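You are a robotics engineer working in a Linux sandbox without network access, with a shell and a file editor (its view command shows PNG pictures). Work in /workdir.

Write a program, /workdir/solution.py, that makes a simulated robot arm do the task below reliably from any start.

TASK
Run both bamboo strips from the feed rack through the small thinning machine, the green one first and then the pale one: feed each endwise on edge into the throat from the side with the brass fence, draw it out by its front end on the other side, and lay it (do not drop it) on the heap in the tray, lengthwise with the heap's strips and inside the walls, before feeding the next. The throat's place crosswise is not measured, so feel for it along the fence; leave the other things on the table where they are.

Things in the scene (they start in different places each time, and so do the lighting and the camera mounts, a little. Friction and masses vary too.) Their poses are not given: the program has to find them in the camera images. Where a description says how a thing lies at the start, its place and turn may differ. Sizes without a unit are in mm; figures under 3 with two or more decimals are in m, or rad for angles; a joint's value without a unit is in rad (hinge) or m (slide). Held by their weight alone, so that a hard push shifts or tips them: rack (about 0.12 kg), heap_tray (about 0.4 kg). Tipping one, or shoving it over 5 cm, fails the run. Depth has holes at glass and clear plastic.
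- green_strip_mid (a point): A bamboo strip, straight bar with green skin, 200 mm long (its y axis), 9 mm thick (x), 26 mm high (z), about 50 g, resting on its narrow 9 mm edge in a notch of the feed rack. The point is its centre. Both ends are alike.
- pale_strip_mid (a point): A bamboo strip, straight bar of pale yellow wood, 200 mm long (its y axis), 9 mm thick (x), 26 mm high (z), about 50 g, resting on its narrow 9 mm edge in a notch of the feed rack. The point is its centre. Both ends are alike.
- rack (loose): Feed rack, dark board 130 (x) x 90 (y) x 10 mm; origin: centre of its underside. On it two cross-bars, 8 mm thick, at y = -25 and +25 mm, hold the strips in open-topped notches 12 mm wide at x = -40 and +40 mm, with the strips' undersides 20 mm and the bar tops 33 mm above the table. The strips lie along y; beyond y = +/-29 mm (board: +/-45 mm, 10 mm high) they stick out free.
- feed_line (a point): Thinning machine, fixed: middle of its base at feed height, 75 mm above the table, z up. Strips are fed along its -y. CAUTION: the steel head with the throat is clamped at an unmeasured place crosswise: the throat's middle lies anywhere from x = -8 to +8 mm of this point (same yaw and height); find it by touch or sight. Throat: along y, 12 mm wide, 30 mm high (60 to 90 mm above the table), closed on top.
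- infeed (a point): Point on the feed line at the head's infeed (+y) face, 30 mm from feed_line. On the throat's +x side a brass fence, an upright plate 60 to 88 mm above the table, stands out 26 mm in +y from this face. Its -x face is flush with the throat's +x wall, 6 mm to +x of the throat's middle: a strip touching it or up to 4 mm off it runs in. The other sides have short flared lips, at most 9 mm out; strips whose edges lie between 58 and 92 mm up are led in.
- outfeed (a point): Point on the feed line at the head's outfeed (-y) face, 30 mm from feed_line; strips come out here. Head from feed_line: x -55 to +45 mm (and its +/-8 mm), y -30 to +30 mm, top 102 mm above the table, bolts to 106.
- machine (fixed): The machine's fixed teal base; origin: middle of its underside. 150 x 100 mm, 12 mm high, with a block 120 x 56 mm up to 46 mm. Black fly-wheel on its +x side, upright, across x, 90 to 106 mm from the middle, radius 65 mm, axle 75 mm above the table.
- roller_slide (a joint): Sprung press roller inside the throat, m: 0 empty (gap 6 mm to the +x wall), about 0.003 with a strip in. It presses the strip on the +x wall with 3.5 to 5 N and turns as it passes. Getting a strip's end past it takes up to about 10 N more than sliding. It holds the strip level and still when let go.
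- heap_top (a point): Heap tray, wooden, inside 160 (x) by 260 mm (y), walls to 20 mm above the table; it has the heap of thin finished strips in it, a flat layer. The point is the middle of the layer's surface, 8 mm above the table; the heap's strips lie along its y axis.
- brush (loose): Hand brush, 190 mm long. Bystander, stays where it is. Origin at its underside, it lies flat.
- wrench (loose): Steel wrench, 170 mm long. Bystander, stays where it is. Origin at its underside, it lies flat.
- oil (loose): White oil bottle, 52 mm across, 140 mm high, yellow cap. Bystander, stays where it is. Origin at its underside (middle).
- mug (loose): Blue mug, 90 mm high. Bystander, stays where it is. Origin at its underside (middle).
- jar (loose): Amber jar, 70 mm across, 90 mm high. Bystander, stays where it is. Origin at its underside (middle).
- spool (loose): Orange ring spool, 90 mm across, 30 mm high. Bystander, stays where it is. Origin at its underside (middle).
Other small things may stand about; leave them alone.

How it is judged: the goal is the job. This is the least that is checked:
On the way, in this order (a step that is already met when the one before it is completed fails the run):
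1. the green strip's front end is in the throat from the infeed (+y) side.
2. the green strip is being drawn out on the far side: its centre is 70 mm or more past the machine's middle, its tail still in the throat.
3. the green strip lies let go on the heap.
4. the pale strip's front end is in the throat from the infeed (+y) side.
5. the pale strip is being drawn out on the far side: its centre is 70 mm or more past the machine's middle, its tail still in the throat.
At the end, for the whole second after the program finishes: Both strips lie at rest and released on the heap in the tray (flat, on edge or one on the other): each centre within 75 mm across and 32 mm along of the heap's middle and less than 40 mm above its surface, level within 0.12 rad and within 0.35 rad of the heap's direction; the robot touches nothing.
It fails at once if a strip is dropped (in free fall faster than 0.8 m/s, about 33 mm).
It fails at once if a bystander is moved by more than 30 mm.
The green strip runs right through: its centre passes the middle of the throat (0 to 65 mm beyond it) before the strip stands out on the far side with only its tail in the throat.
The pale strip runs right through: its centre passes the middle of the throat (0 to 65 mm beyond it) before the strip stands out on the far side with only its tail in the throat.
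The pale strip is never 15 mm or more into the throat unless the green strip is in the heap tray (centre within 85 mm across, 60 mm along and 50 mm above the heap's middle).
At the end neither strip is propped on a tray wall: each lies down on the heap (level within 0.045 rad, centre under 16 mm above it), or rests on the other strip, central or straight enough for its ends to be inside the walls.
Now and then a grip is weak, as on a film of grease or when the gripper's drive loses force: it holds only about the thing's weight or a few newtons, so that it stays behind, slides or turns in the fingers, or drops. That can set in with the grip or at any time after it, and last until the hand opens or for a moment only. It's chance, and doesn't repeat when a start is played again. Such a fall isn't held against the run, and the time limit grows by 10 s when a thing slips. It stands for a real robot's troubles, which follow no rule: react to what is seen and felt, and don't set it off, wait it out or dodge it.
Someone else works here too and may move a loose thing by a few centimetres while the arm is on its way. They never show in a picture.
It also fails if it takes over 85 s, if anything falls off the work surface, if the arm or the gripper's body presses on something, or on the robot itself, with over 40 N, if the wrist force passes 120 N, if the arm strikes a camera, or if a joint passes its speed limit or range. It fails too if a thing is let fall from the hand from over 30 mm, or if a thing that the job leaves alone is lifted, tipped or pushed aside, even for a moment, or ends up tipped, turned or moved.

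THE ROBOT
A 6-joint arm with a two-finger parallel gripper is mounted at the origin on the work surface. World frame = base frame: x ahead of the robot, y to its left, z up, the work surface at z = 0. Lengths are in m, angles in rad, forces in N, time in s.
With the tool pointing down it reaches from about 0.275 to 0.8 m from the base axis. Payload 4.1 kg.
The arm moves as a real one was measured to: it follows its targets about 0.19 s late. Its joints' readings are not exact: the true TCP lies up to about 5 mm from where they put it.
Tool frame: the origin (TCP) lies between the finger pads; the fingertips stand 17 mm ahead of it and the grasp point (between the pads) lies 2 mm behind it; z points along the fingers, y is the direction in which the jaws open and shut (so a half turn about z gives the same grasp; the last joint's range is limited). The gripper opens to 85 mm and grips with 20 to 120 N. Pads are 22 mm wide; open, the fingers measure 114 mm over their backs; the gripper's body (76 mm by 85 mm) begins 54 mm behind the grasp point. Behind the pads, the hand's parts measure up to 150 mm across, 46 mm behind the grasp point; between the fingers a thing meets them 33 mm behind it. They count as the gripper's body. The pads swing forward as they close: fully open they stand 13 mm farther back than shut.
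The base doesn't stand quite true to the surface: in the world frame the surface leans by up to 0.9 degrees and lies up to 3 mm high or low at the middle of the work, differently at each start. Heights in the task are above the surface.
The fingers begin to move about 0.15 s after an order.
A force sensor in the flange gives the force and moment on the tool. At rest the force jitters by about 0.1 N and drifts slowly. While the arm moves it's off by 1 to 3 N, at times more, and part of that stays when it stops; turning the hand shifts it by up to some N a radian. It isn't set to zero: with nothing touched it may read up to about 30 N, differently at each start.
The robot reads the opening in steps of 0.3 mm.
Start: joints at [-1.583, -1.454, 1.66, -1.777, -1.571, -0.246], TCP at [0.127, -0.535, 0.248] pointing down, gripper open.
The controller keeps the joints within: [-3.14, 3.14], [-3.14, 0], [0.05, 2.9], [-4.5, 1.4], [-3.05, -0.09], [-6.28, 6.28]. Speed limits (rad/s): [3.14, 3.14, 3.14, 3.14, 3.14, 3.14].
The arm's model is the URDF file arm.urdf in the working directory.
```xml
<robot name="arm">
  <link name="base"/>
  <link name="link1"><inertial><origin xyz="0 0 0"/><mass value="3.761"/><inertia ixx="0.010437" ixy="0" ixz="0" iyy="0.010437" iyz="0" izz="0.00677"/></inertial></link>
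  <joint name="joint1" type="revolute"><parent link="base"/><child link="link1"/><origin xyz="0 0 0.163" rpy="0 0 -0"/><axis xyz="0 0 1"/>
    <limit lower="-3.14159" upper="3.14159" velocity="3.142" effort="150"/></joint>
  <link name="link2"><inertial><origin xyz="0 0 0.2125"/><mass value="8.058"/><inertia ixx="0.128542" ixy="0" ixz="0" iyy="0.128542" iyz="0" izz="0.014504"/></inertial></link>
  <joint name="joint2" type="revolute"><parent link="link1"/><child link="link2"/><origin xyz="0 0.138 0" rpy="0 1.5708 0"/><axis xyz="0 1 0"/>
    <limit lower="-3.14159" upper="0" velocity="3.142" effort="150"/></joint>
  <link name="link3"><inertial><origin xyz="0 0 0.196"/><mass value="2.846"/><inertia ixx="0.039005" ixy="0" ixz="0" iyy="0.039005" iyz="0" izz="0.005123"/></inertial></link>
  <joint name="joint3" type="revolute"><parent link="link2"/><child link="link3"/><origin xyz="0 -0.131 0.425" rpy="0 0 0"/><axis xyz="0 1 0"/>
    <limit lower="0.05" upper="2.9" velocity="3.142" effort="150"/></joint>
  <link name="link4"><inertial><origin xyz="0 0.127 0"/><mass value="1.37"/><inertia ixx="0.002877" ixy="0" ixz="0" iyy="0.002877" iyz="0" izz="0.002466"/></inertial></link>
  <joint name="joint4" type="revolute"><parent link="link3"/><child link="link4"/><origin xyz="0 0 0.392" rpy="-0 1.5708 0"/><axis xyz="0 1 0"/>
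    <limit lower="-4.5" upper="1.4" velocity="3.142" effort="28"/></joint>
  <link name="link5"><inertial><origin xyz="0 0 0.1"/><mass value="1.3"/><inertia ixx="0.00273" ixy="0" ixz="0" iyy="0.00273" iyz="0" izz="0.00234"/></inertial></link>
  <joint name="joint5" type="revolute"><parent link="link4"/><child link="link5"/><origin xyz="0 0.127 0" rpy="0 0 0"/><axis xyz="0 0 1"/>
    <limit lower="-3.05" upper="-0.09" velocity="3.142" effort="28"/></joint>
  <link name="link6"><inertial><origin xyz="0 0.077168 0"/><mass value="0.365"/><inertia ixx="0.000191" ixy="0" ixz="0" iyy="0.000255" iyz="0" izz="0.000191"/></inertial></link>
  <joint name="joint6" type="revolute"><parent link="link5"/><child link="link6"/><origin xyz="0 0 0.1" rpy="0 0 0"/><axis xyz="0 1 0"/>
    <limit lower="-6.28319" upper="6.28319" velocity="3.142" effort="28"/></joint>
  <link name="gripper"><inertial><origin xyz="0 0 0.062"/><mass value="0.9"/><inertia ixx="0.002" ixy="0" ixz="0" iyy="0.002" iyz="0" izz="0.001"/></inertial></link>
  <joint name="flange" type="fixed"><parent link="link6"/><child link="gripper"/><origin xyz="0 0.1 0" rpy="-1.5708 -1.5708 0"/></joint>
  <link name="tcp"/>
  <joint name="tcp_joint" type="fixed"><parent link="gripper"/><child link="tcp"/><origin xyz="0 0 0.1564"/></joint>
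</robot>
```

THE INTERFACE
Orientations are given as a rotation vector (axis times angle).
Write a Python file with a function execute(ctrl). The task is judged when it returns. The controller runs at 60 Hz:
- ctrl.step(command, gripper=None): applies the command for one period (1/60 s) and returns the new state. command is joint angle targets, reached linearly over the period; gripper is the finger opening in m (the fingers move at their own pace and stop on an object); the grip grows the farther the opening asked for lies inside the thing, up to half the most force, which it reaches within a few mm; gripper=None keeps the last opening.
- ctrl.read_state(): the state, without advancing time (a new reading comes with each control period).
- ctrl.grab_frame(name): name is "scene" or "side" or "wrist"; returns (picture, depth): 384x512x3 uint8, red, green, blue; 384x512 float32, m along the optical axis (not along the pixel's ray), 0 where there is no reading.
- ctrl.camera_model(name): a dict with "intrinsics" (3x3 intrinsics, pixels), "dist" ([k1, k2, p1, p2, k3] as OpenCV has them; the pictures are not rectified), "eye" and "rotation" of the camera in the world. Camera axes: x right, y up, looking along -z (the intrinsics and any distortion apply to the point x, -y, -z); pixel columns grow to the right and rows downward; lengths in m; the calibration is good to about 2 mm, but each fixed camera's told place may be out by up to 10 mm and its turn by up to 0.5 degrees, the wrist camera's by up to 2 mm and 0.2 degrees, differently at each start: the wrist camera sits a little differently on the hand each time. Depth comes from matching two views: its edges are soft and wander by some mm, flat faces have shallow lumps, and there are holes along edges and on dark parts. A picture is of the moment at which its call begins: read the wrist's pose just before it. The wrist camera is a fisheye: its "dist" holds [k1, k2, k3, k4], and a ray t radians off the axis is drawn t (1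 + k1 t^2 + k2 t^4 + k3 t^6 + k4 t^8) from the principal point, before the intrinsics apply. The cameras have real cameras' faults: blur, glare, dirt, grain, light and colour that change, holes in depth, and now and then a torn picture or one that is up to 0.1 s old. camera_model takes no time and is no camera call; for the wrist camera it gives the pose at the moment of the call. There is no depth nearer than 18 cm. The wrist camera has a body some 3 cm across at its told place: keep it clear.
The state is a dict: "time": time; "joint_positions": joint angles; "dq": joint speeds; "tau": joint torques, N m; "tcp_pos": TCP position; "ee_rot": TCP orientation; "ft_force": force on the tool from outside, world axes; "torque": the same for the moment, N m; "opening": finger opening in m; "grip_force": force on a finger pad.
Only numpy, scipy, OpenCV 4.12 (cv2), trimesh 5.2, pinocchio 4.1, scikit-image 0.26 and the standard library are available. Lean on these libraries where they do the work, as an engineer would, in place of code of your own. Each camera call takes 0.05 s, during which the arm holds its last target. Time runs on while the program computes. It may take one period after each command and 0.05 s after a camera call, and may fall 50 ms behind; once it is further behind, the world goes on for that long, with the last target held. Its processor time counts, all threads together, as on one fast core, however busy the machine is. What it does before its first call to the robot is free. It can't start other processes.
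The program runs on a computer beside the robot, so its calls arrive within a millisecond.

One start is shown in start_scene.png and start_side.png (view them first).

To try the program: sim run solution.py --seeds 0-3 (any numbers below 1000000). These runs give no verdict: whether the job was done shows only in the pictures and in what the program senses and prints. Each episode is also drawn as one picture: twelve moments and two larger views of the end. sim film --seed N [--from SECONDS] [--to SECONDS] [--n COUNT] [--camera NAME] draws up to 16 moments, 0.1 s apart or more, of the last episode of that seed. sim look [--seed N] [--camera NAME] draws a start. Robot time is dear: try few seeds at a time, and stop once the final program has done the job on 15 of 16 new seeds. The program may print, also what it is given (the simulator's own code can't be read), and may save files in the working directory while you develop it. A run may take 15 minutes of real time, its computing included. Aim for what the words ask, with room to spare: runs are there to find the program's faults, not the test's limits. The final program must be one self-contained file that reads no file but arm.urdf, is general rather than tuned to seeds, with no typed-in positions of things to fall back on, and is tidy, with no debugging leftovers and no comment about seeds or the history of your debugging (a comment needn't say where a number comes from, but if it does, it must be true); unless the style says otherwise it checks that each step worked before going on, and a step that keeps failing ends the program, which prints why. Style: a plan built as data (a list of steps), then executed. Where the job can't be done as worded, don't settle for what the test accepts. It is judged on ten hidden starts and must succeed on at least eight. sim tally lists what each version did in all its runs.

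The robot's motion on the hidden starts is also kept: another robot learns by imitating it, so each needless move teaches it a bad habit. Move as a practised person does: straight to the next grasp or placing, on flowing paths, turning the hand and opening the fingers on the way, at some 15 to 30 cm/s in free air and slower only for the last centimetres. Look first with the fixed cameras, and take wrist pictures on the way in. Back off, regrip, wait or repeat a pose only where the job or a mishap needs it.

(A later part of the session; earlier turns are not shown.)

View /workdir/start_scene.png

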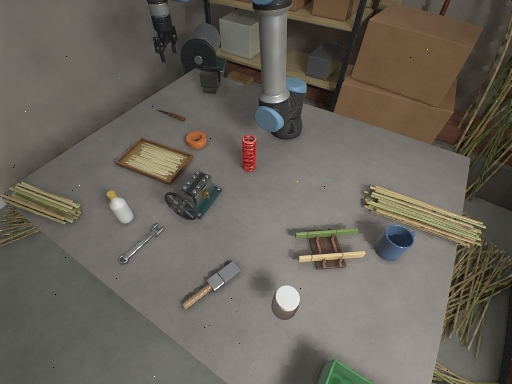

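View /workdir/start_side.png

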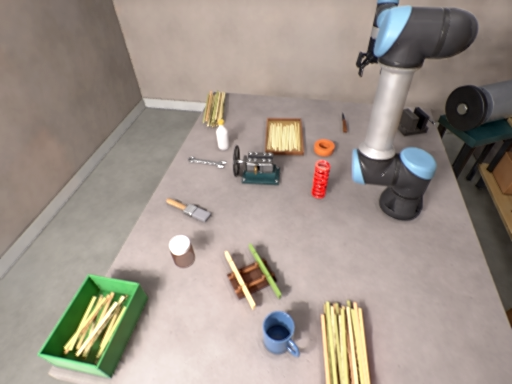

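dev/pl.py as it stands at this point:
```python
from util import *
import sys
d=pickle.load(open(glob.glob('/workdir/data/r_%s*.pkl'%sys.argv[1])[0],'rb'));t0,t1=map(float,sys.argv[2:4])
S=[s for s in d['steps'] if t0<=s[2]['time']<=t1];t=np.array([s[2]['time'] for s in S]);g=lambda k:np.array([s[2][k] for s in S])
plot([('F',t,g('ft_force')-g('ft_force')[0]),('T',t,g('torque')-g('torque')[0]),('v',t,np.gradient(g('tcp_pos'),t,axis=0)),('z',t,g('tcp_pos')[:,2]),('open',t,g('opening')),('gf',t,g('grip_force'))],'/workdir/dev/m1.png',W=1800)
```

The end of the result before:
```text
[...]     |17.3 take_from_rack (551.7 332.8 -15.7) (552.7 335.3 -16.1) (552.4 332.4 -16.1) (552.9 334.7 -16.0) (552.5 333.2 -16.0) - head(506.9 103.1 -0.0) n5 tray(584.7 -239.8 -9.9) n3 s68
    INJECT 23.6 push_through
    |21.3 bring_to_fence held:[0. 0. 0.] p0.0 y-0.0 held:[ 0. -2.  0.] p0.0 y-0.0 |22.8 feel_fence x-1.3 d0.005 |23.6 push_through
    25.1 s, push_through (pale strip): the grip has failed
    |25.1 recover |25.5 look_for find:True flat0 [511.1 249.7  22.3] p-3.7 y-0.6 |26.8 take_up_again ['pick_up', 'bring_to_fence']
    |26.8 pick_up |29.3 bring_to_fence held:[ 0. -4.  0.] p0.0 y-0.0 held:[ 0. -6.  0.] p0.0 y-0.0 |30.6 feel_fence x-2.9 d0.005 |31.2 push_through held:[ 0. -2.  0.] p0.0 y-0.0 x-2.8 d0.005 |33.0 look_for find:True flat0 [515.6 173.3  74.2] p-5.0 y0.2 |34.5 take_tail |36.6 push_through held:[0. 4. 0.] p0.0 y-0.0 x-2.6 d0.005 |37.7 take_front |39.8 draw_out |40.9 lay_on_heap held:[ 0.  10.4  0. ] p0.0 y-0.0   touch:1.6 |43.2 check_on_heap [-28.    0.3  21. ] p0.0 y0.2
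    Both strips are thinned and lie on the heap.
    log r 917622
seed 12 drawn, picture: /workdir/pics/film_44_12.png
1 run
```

```bash
cd /workdir; sim run solution.py --seeds 100-107 --film
```

```text
seed 100: ran (33.85 s, 0.05 s of it while the program computed)
  peaks (forces smoothed over 0.04 s; joint_speed as a share of its limit): {'wrist_N': 13.27, 'joint_speed': 0.43}
  printed:
    Both strips are thinned and lie on the heap.
seed 101: ran (35.7 s, 0.05 s of it while the program computed)
  peaks (forces smoothed over 0.04 s; joint_speed as a share of its limit): {'wrist_N': 10.61, 'joint_speed': 0.23}
  printed:
    5.8 s, bring_to_fence (green strip): the grip has failed
    Both strips are thinned and lie on the heap.
seed 102: ran (51.03 s, 0.05 s of it while the program computed)
  peaks (forces smoothed over 0.04 s; joint_speed as a share of its limit): {'wrist_N': 30.51, 'joint_speed': 0.24}; upsets: ['heap_tray was moved 26 mm at 14.2 s']
  printed:
    24.9 s, bring_to_fence (pale strip): the grip has failed
    32.6 s, bring_to_fence (pale strip): the grip has failed
    Both strips are thinned and lie on the heap.
seed 103: ran (48.78 s, 0.06 s of it while the program computed)
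  peaks (forces smoothed over 0.04 s; joint_speed as a share of its limit): {'wrist_N': 29.83, 'joint_speed': 0.28}; upsets: ['heap_tray was moved 18 mm at 1.6 s']
  printed:
    13.6 s, draw_out (green strip): the grip has failed
    28.3 s, bring_to_fence (pale strip): the grip has failed
    Both strips are thinned and lie on the heap.
seed 104: ran (37.78 s, 0.05 s of it while the program computed)
  peaks (forces smoothed over 0.04 s; joint_speed as a share of its limit): {'wrist_N': 8.83, 'joint_speed': 0.26}
  printed:
    27.4 s, draw_out (pale strip): the grip has failed
    Both strips are thinned and lie on the heap.
seed 105: ran (43.98 s, 0.1 s of it while the program computed)
  peaks (forces smoothed over 0.04 s; joint_speed as a share of its limit): {'wrist_N': 10.57, 'joint_speed': 0.2}; upsets: ['heap_tray was moved 29 mm at 21.3 s']
  printed:
    6.8 s, bring_to_fence (green strip): the grip has failed
    16.9 s, draw_out (green strip): the grip has failed
    Both strips are thinned and lie on the heap.
seed 106: ran (34.55 s, 0.05 s of it while the program computed)
  peaks (forces smoothed over 0.04 s; joint_speed as a share of its limit): {'wrist_N': 10.2, 'joint_speed': 0.24}
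  printed:
    Both strips are thinned and lie on the heap.
seed 107: ran (35.38 s, 0.05 s of it while the program computed)
  peaks (forces smoothed over 0.04 s; joint_speed as a share of its limit): {'wrist_N': 9.96, 'joint_speed': 0.21}
  printed:
    Both strips are thinned and lie on the heap.
seed 100 drawn, picture: /workdir/pics/film_52_100.png
seed 101 drawn, picture: /workdir/pics/film_52_101.png
seed 102 drawn, picture: /workdir/pics/film_52_102.png
seed 103 drawn, picture: /workdir/pics/film_52_103.png
seed 104 drawn, picture: /workdir/pics/film_52_104.png
seed 105 drawn, picture: /workdir/pics/film_52_105.png
seed 106 drawn, picture: /workdir/pics/film_52_106.png
seed 107 drawn, picture: /workdir/pics/film_52_107.png
8 run
```

```bash
cd /workdir; cat > dev/ends.py <<'E'
import cv2,numpy as np,glob,sys
o=[]
for s in sys.argv[1:]:
    im=cv2.imread(sorted(glob.glob('/workdir/pics/film_*_%s.png'%s),key=lambda f:int(f.split('_')[1]))[-1])
    a=cv2.resize(im[675+70:675+290,190:410],(330,330),interpolation=cv2.INTER_CUBIC)
    b=np.vstack([cv2.resize(im[y+70:y+190,x+60:x+240],(248,165),interpolation=cv2.INTER_CUBIC) for y,x in((0,0),(450,900))])
    t=np.hstack([a,b]);cv2.putText(t,s,(4,20),0,.7,(0,0,255),2);o.append(t)
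o+=[o[0]*0]*(-len(o)%3)
cv2.imwrite('/workdir/dev/m1.png',np.vstack([np.hstack(o[i:i+3]) for i in range(0,len(o),3)]))
E
python dev/ends.py 100 101 102 103 104 105 106 107; sim film --seed 102 --from 24.4 --to 37 --n 16 --camera side; sim film --seed 103 --from 27.8 --to 33 --n 12 --camera side; sim tally | tail -4
```

View /workdir/dev/m1.png

```text
picture: /workdir/pics/part_5_102.png
picture: /workdir/pics/part_6_103.png
version 9, dev/iA.py: 2 runs, on seeds 0,11; peak wrist force 28 N, highest fall 5 mm, largest shift of a thing to be left alone 10 mm
version 10, dev/iA.py: 2 runs, on seeds 4,12; peak wrist force 121 N, highest fall 18 mm, largest shift of a thing to be left alone 3 mm
version 11, dev/iA.py: 1 runs, on seeds 12; peak wrist force 9 N, highest fall 9 mm, largest shift of a thing to be left alone 3 mm
version 12, solution.py as it stands: 8 runs, on seeds 100-107; peak wrist force 30 N, highest fall 1 mm, largest shift of a thing to be left alone 3 mm
```

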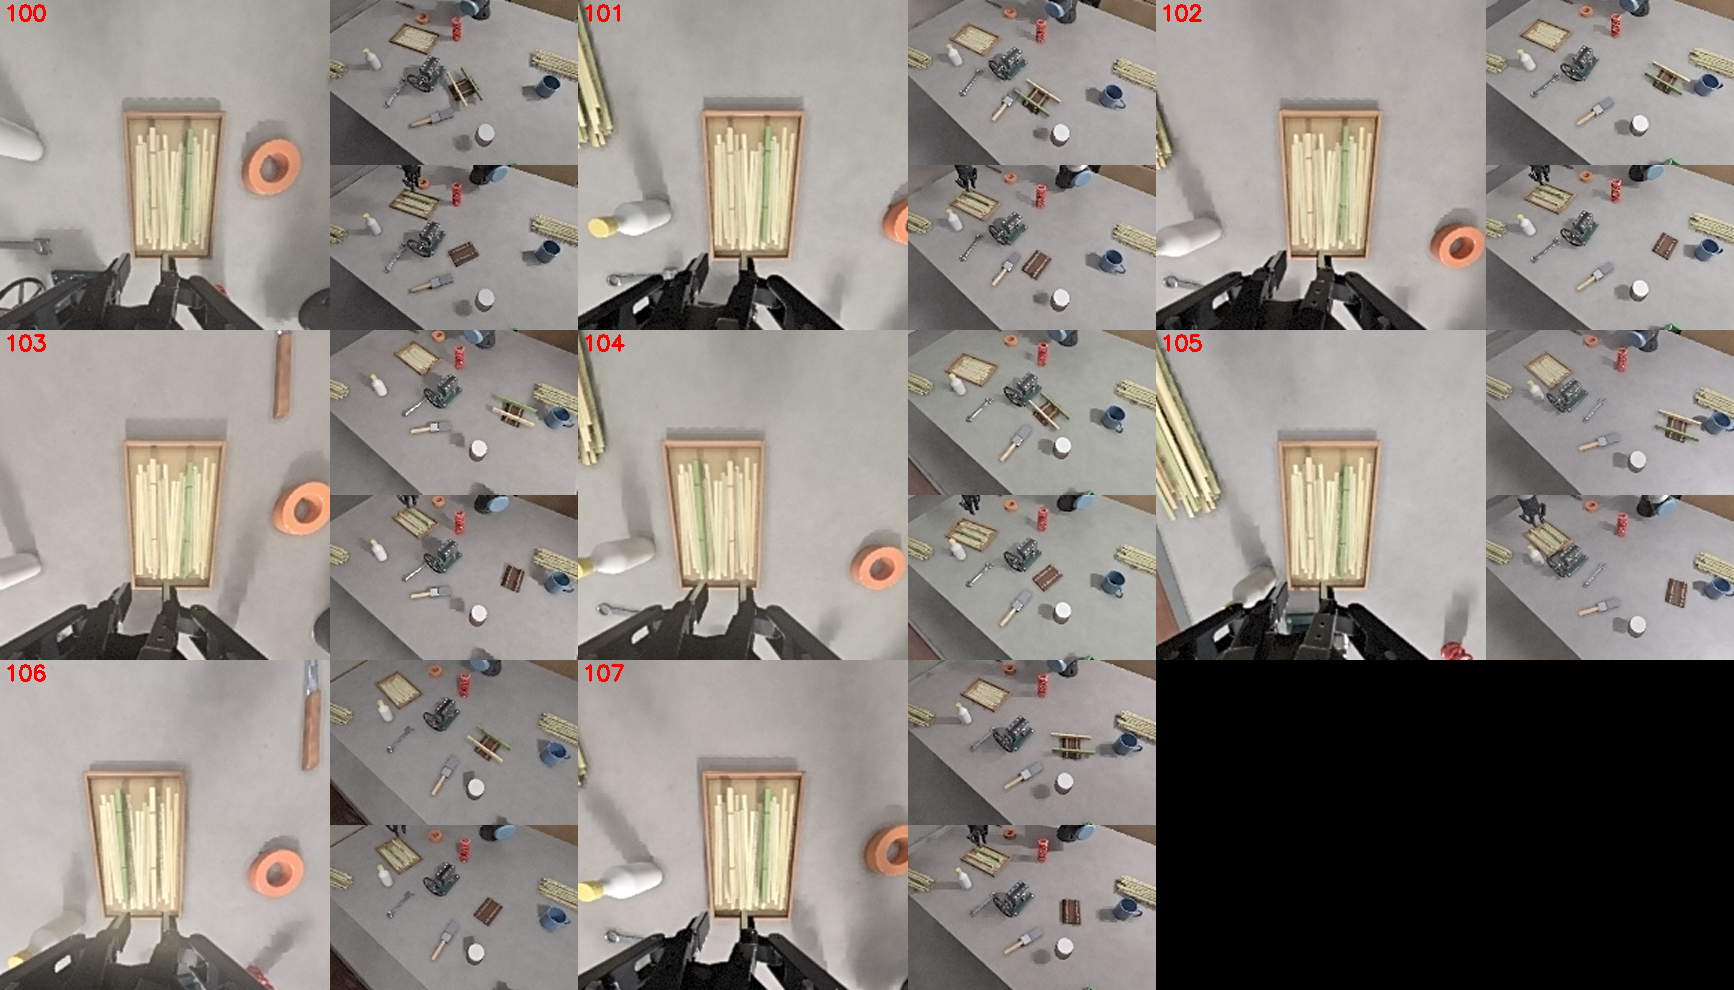

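```bash
cd /workdir; sim tally
```

View /workdir/pics/part_5_102.png

```text
version 1, dev/cap.py: 2 runs, on seeds 0-1; peak wrist force 0 N, highest fall 0 mm, largest shift of a thing to be left alone 0 mm
version 2, dev/cap.py: 12 runs, on seeds 0-11; peak wrist force 0 N, highest fall 0 mm, largest shift of a thing to be left alone 0 mm
version 3, dev/survey.py: 2 runs, on seeds 0-1; peak wrist force 1 N, highest fall 0 mm, largest shift of a thing to be left alone 0 mm
version 4, dev/run.py: 2 runs, on seeds 0-1; peak wrist force 30 N, highest fall 0 mm, largest shift of a thing to be left alone 4 mm
version 5, dev/run.py: 7 runs, on seeds 2-8; peak wrist force 43 N, highest fall 3 mm, largest shift of a thing to be left alone 4 mm
version 6, dev/run.py: 10 runs, on seeds 4-7,12-17; peak wrist force 17 N, highest fall 1 mm, largest shift of a thing to be left alone 9 mm
version 7, dev/iA.py: 2 runs, on seeds 9-10; peak wrist force 12 N, highest fall 38 mm, largest shift of a thing to be left alone 8 mm
version 8, dev/iA.py: 2 runs, on seeds 0,3; peak wrist force 46 N, highest fall 32 mm, largest shift of a thing to be left alone 80 mm
version 9, dev/iA.py: 2 runs, on seeds 0,11; peak wrist force 28 N, highest fall 5 mm, largest shift of a thing to be left alone 10 mm
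version 10, dev/iA.py: 2 runs, on seeds 4,12; peak wrist force 121 N, highest fall 18 mm, largest shift of a thing to be left alone 3 mm
version 11, dev/iA.py: 1 runs, on seeds 12; peak wrist force 9 N, highest fall 9 mm, largest shift of a thing to be left alone 3 mm
version 12, solution.py as it stands: 8 runs, on seeds 100-107; peak wrist force 30 N, highest fall 1 mm, largest shift of a thing to be left alone 3 mm
```

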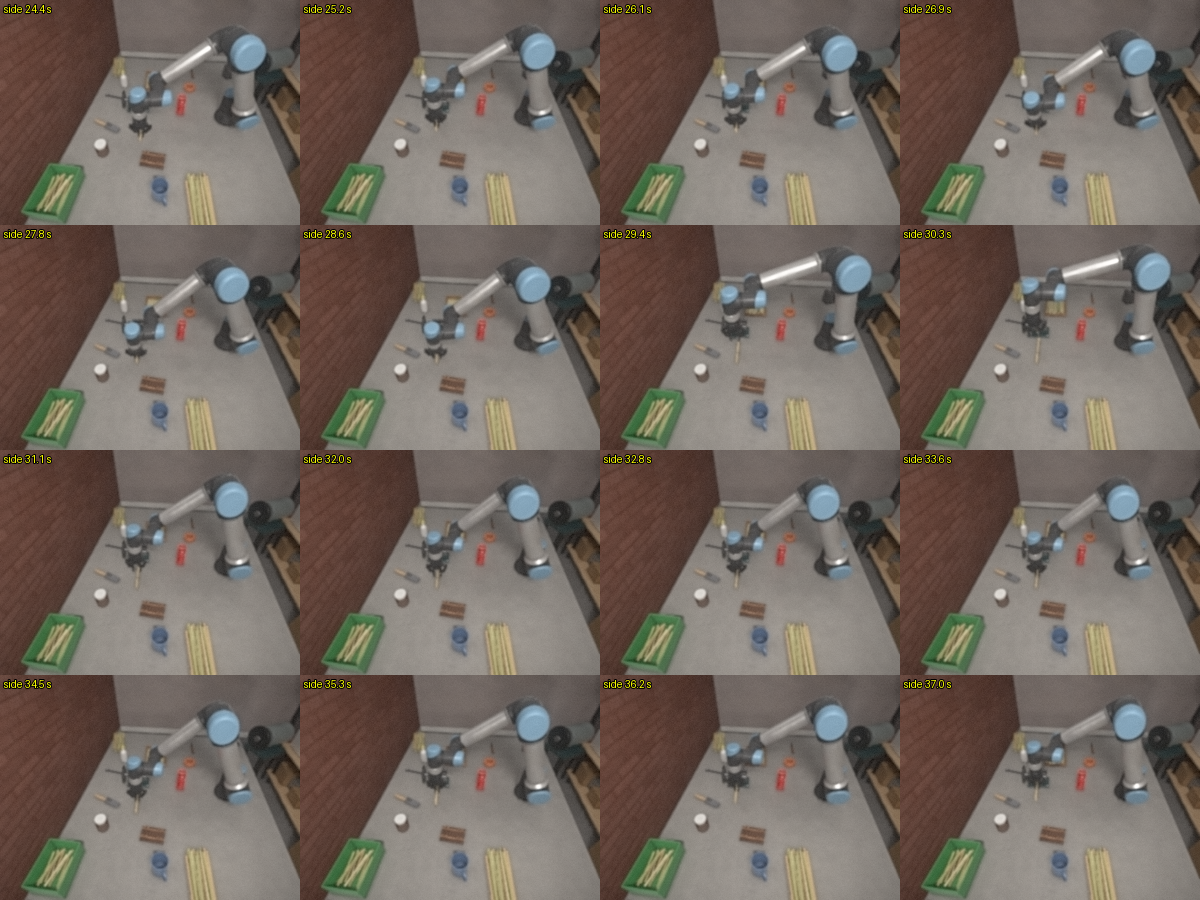

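```bash
cd /workdir; sim run solution.py --seeds 108-115 --film | grep -v drawn; python dev/ends.py 108 109 110 111 112 113 114 115; sim tally | tail -1
```

View /workdir/dev/m1.png

```text
seed 108: ran (33.2 s, 0.05 s of it while the program computed)
  peaks (forces smoothed over 0.04 s; joint_speed as a share of its limit): {'wrist_N': 9.97, 'joint_speed': 0.26}; upsets: ['heap_tray was moved 27 mm at 11.3 s']
  printed:
    13.3 s, lay_on_heap (green strip): the grip has failed
    Both strips are thinned and lie on the heap.
seed 109: ran (36.42 s)
  peaks (forces smoothed over 0.04 s; joint_speed as a share of its limit): {'wrist_N': 10.77, 'joint_speed': 0.22}
  printed:
    21.4 s, bring_to_fence (pale strip): the grip has failed
    Both strips are thinned and lie on the heap.
seed 110: ran (45.88 s)
  peaks (forces smoothed over 0.04 s; joint_speed as a share of its limit): {'wrist_N': 10.91, 'joint_speed': 0.24}
  printed:
    6.5 s, bring_to_fence (green strip): the grip has failed
    35.7 s, draw_out (pale strip): the grip has failed
    Both strips are thinned and lie on the heap.
seed 111: ran (33.9 s, 0.1 s of it while the program computed)
  peaks (forces smoothed over 0.04 s; joint_speed as a share of its limit): {'wrist_N': 12.73, 'joint_speed': 0.29}
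  printed:
    Both strips are thinned and lie on the heap.
seed 112: ran (34.23 s)
  peaks (forces smoothed over 0.04 s; joint_speed as a share of its limit): {'wrist_N': 9.92, 'joint_speed': 0.37}
  printed:
    Both strips are thinned and lie on the heap.
seed 113: ran (35.13 s, 0.1 s of it while the program computed)
  peaks (forces smoothed over 0.04 s; joint_speed as a share of its limit): {'wrist_N': 14.04, 'joint_speed': 0.24}
  printed:
    Both strips are thinned and lie on the heap.
seed 114: ran (33.91 s, 0.06 s of it while the program computed)
  peaks (forces smoothed over 0.04 s; joint_speed as a share of its limit): {'wrist_N': 12.94, 'joint_speed': 0.28}
  printed:
    Both strips are thinned and lie on the heap.
seed 115: ran (33.35 s, 0.05 s of it while the program computed)
  peaks (forces smoothed over 0.04 s; joint_speed as a share of its limit): {'wrist_N': 8.93, 'joint_speed': 0.25}
  printed:
    Both strips are thinned and lie on the heap.
8 run
version 12, solution.py as it stands: 16 runs, on seeds 100-115; peak wrist force 30 N, highest fall 1 mm, largest shift of a thing to be left alone 7 mm
```

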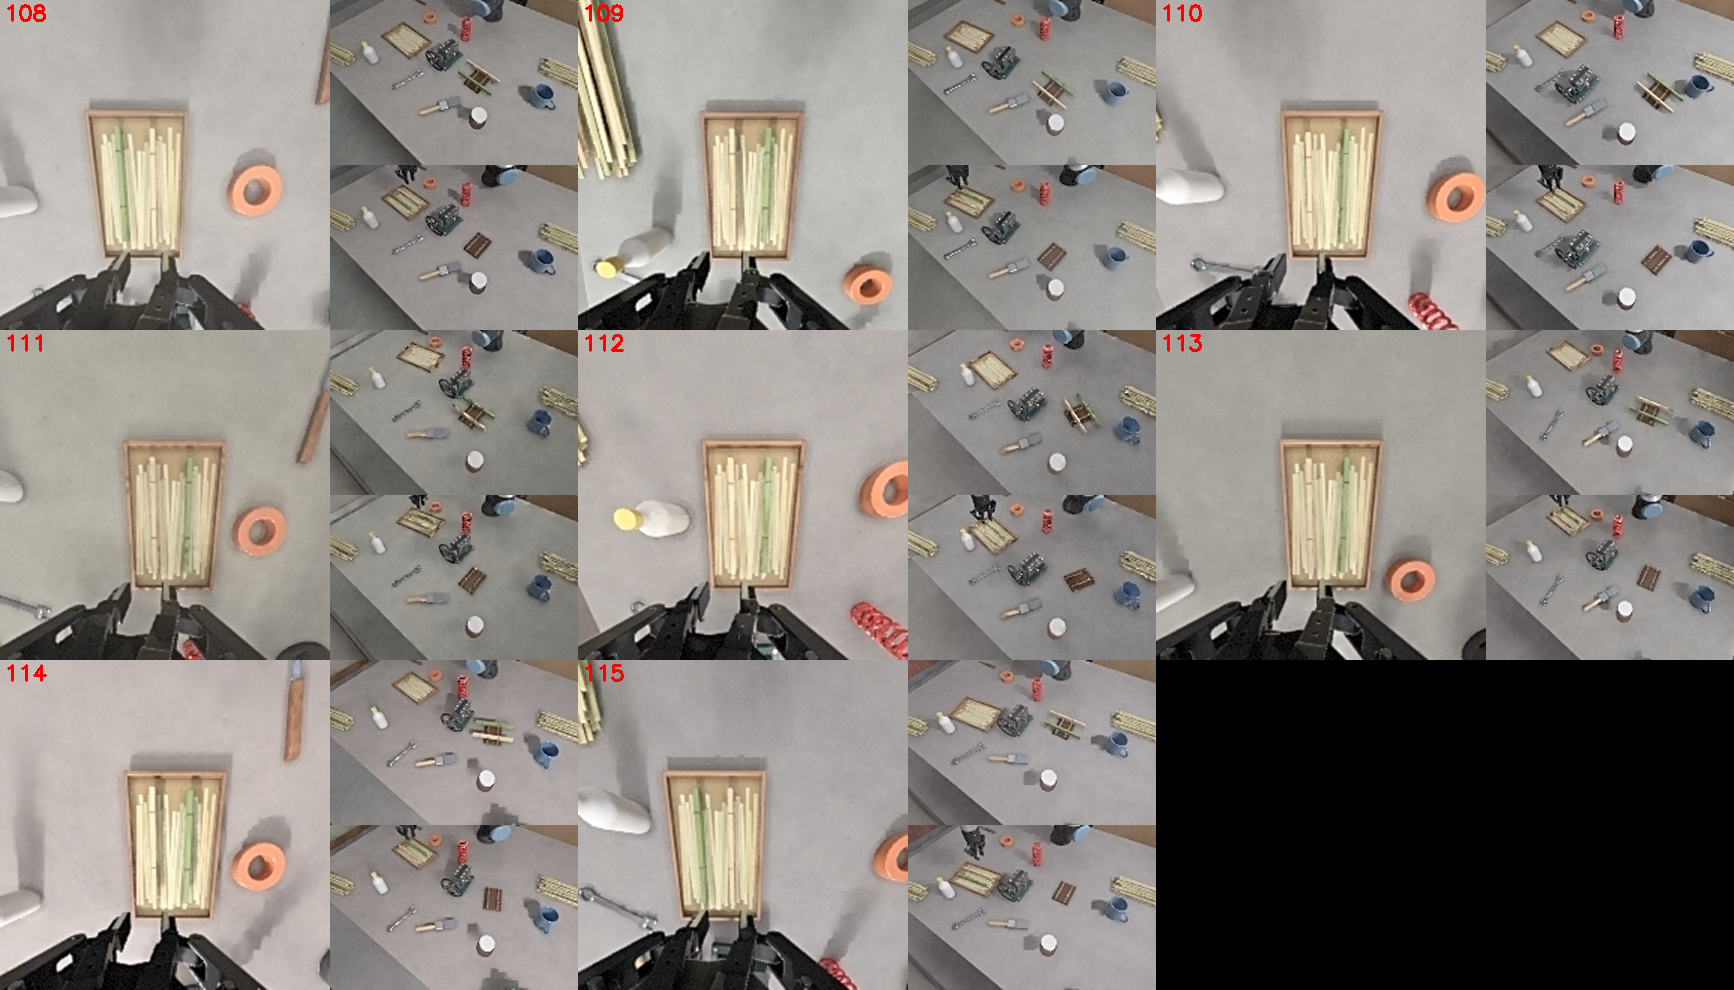

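```bash
cd /workdir; python - <<'E'
import cv2,numpy as np,glob
o=[]
for s in range(100,116):
    im=cv2.imread(glob.glob('pics/film_*_%d.png'%s)[-1])
    t=cv2.resize(im[225+70:225+180,80:230],(450,330),interpolation=cv2.INTER_CUBIC);cv2.putText(t,str(s),(4,20),0,.7,(0,0,255),2);o.append(t)
cv2.imwrite('dev/m1.png',np.vstack([np.hstack(o[i:i+4]) for i in range(0,16,4)]))
E
rm -rf data __pycache__; grep -niE 'seed|debug|todo' solution.py; grep -n '^import\|^from' solution.py
```

View /workdir/dev/m1.png

```text
8:from collections import Counter, deque, namedtuple
9:from dataclasses import dataclass, field, replace
10:from pathlib import Path
12:import cv2
13:import numpy as np
14:import pinocchio as pin
15:from scipy import ndimage
16:from scipy.special import expit
```

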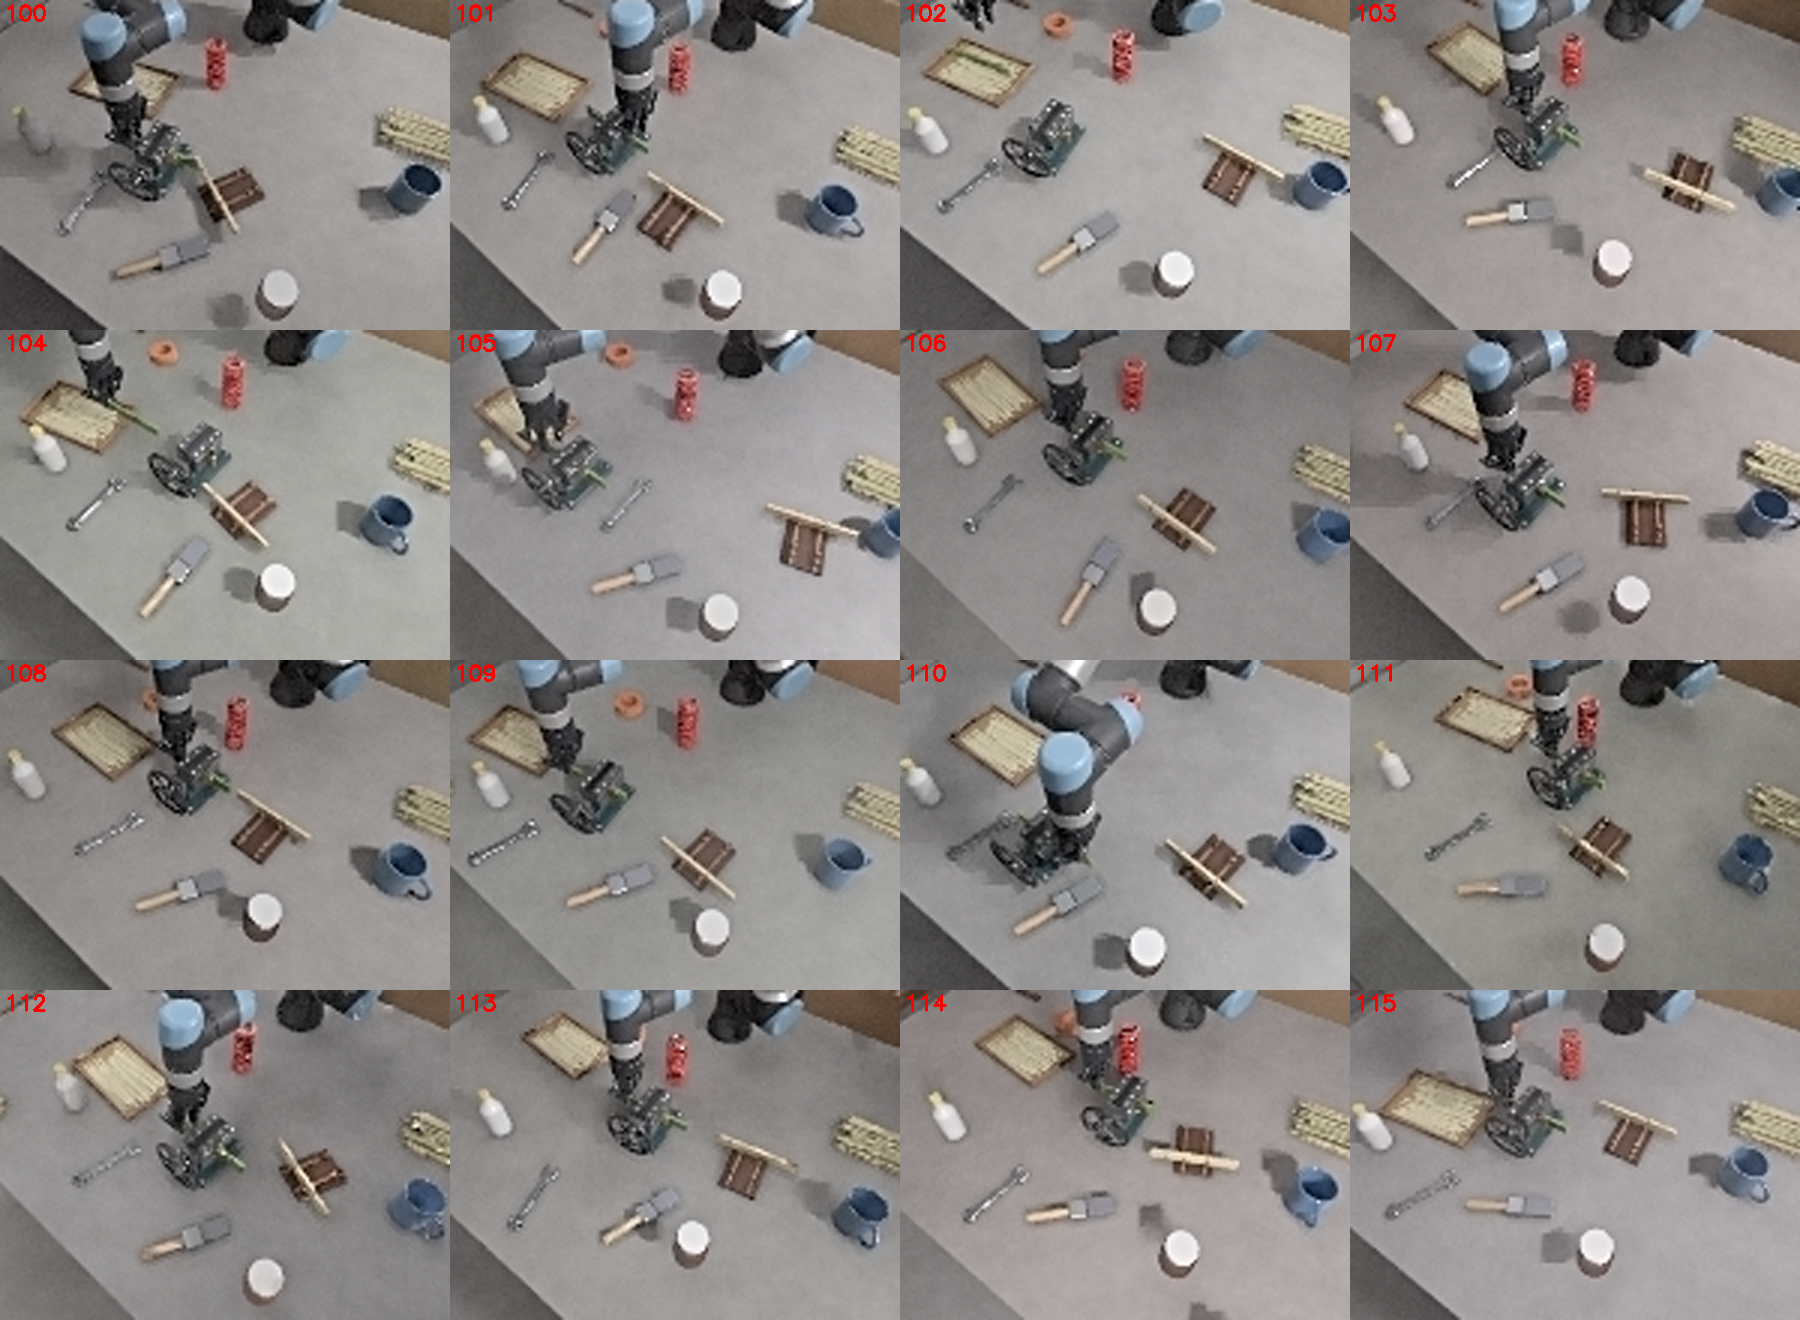

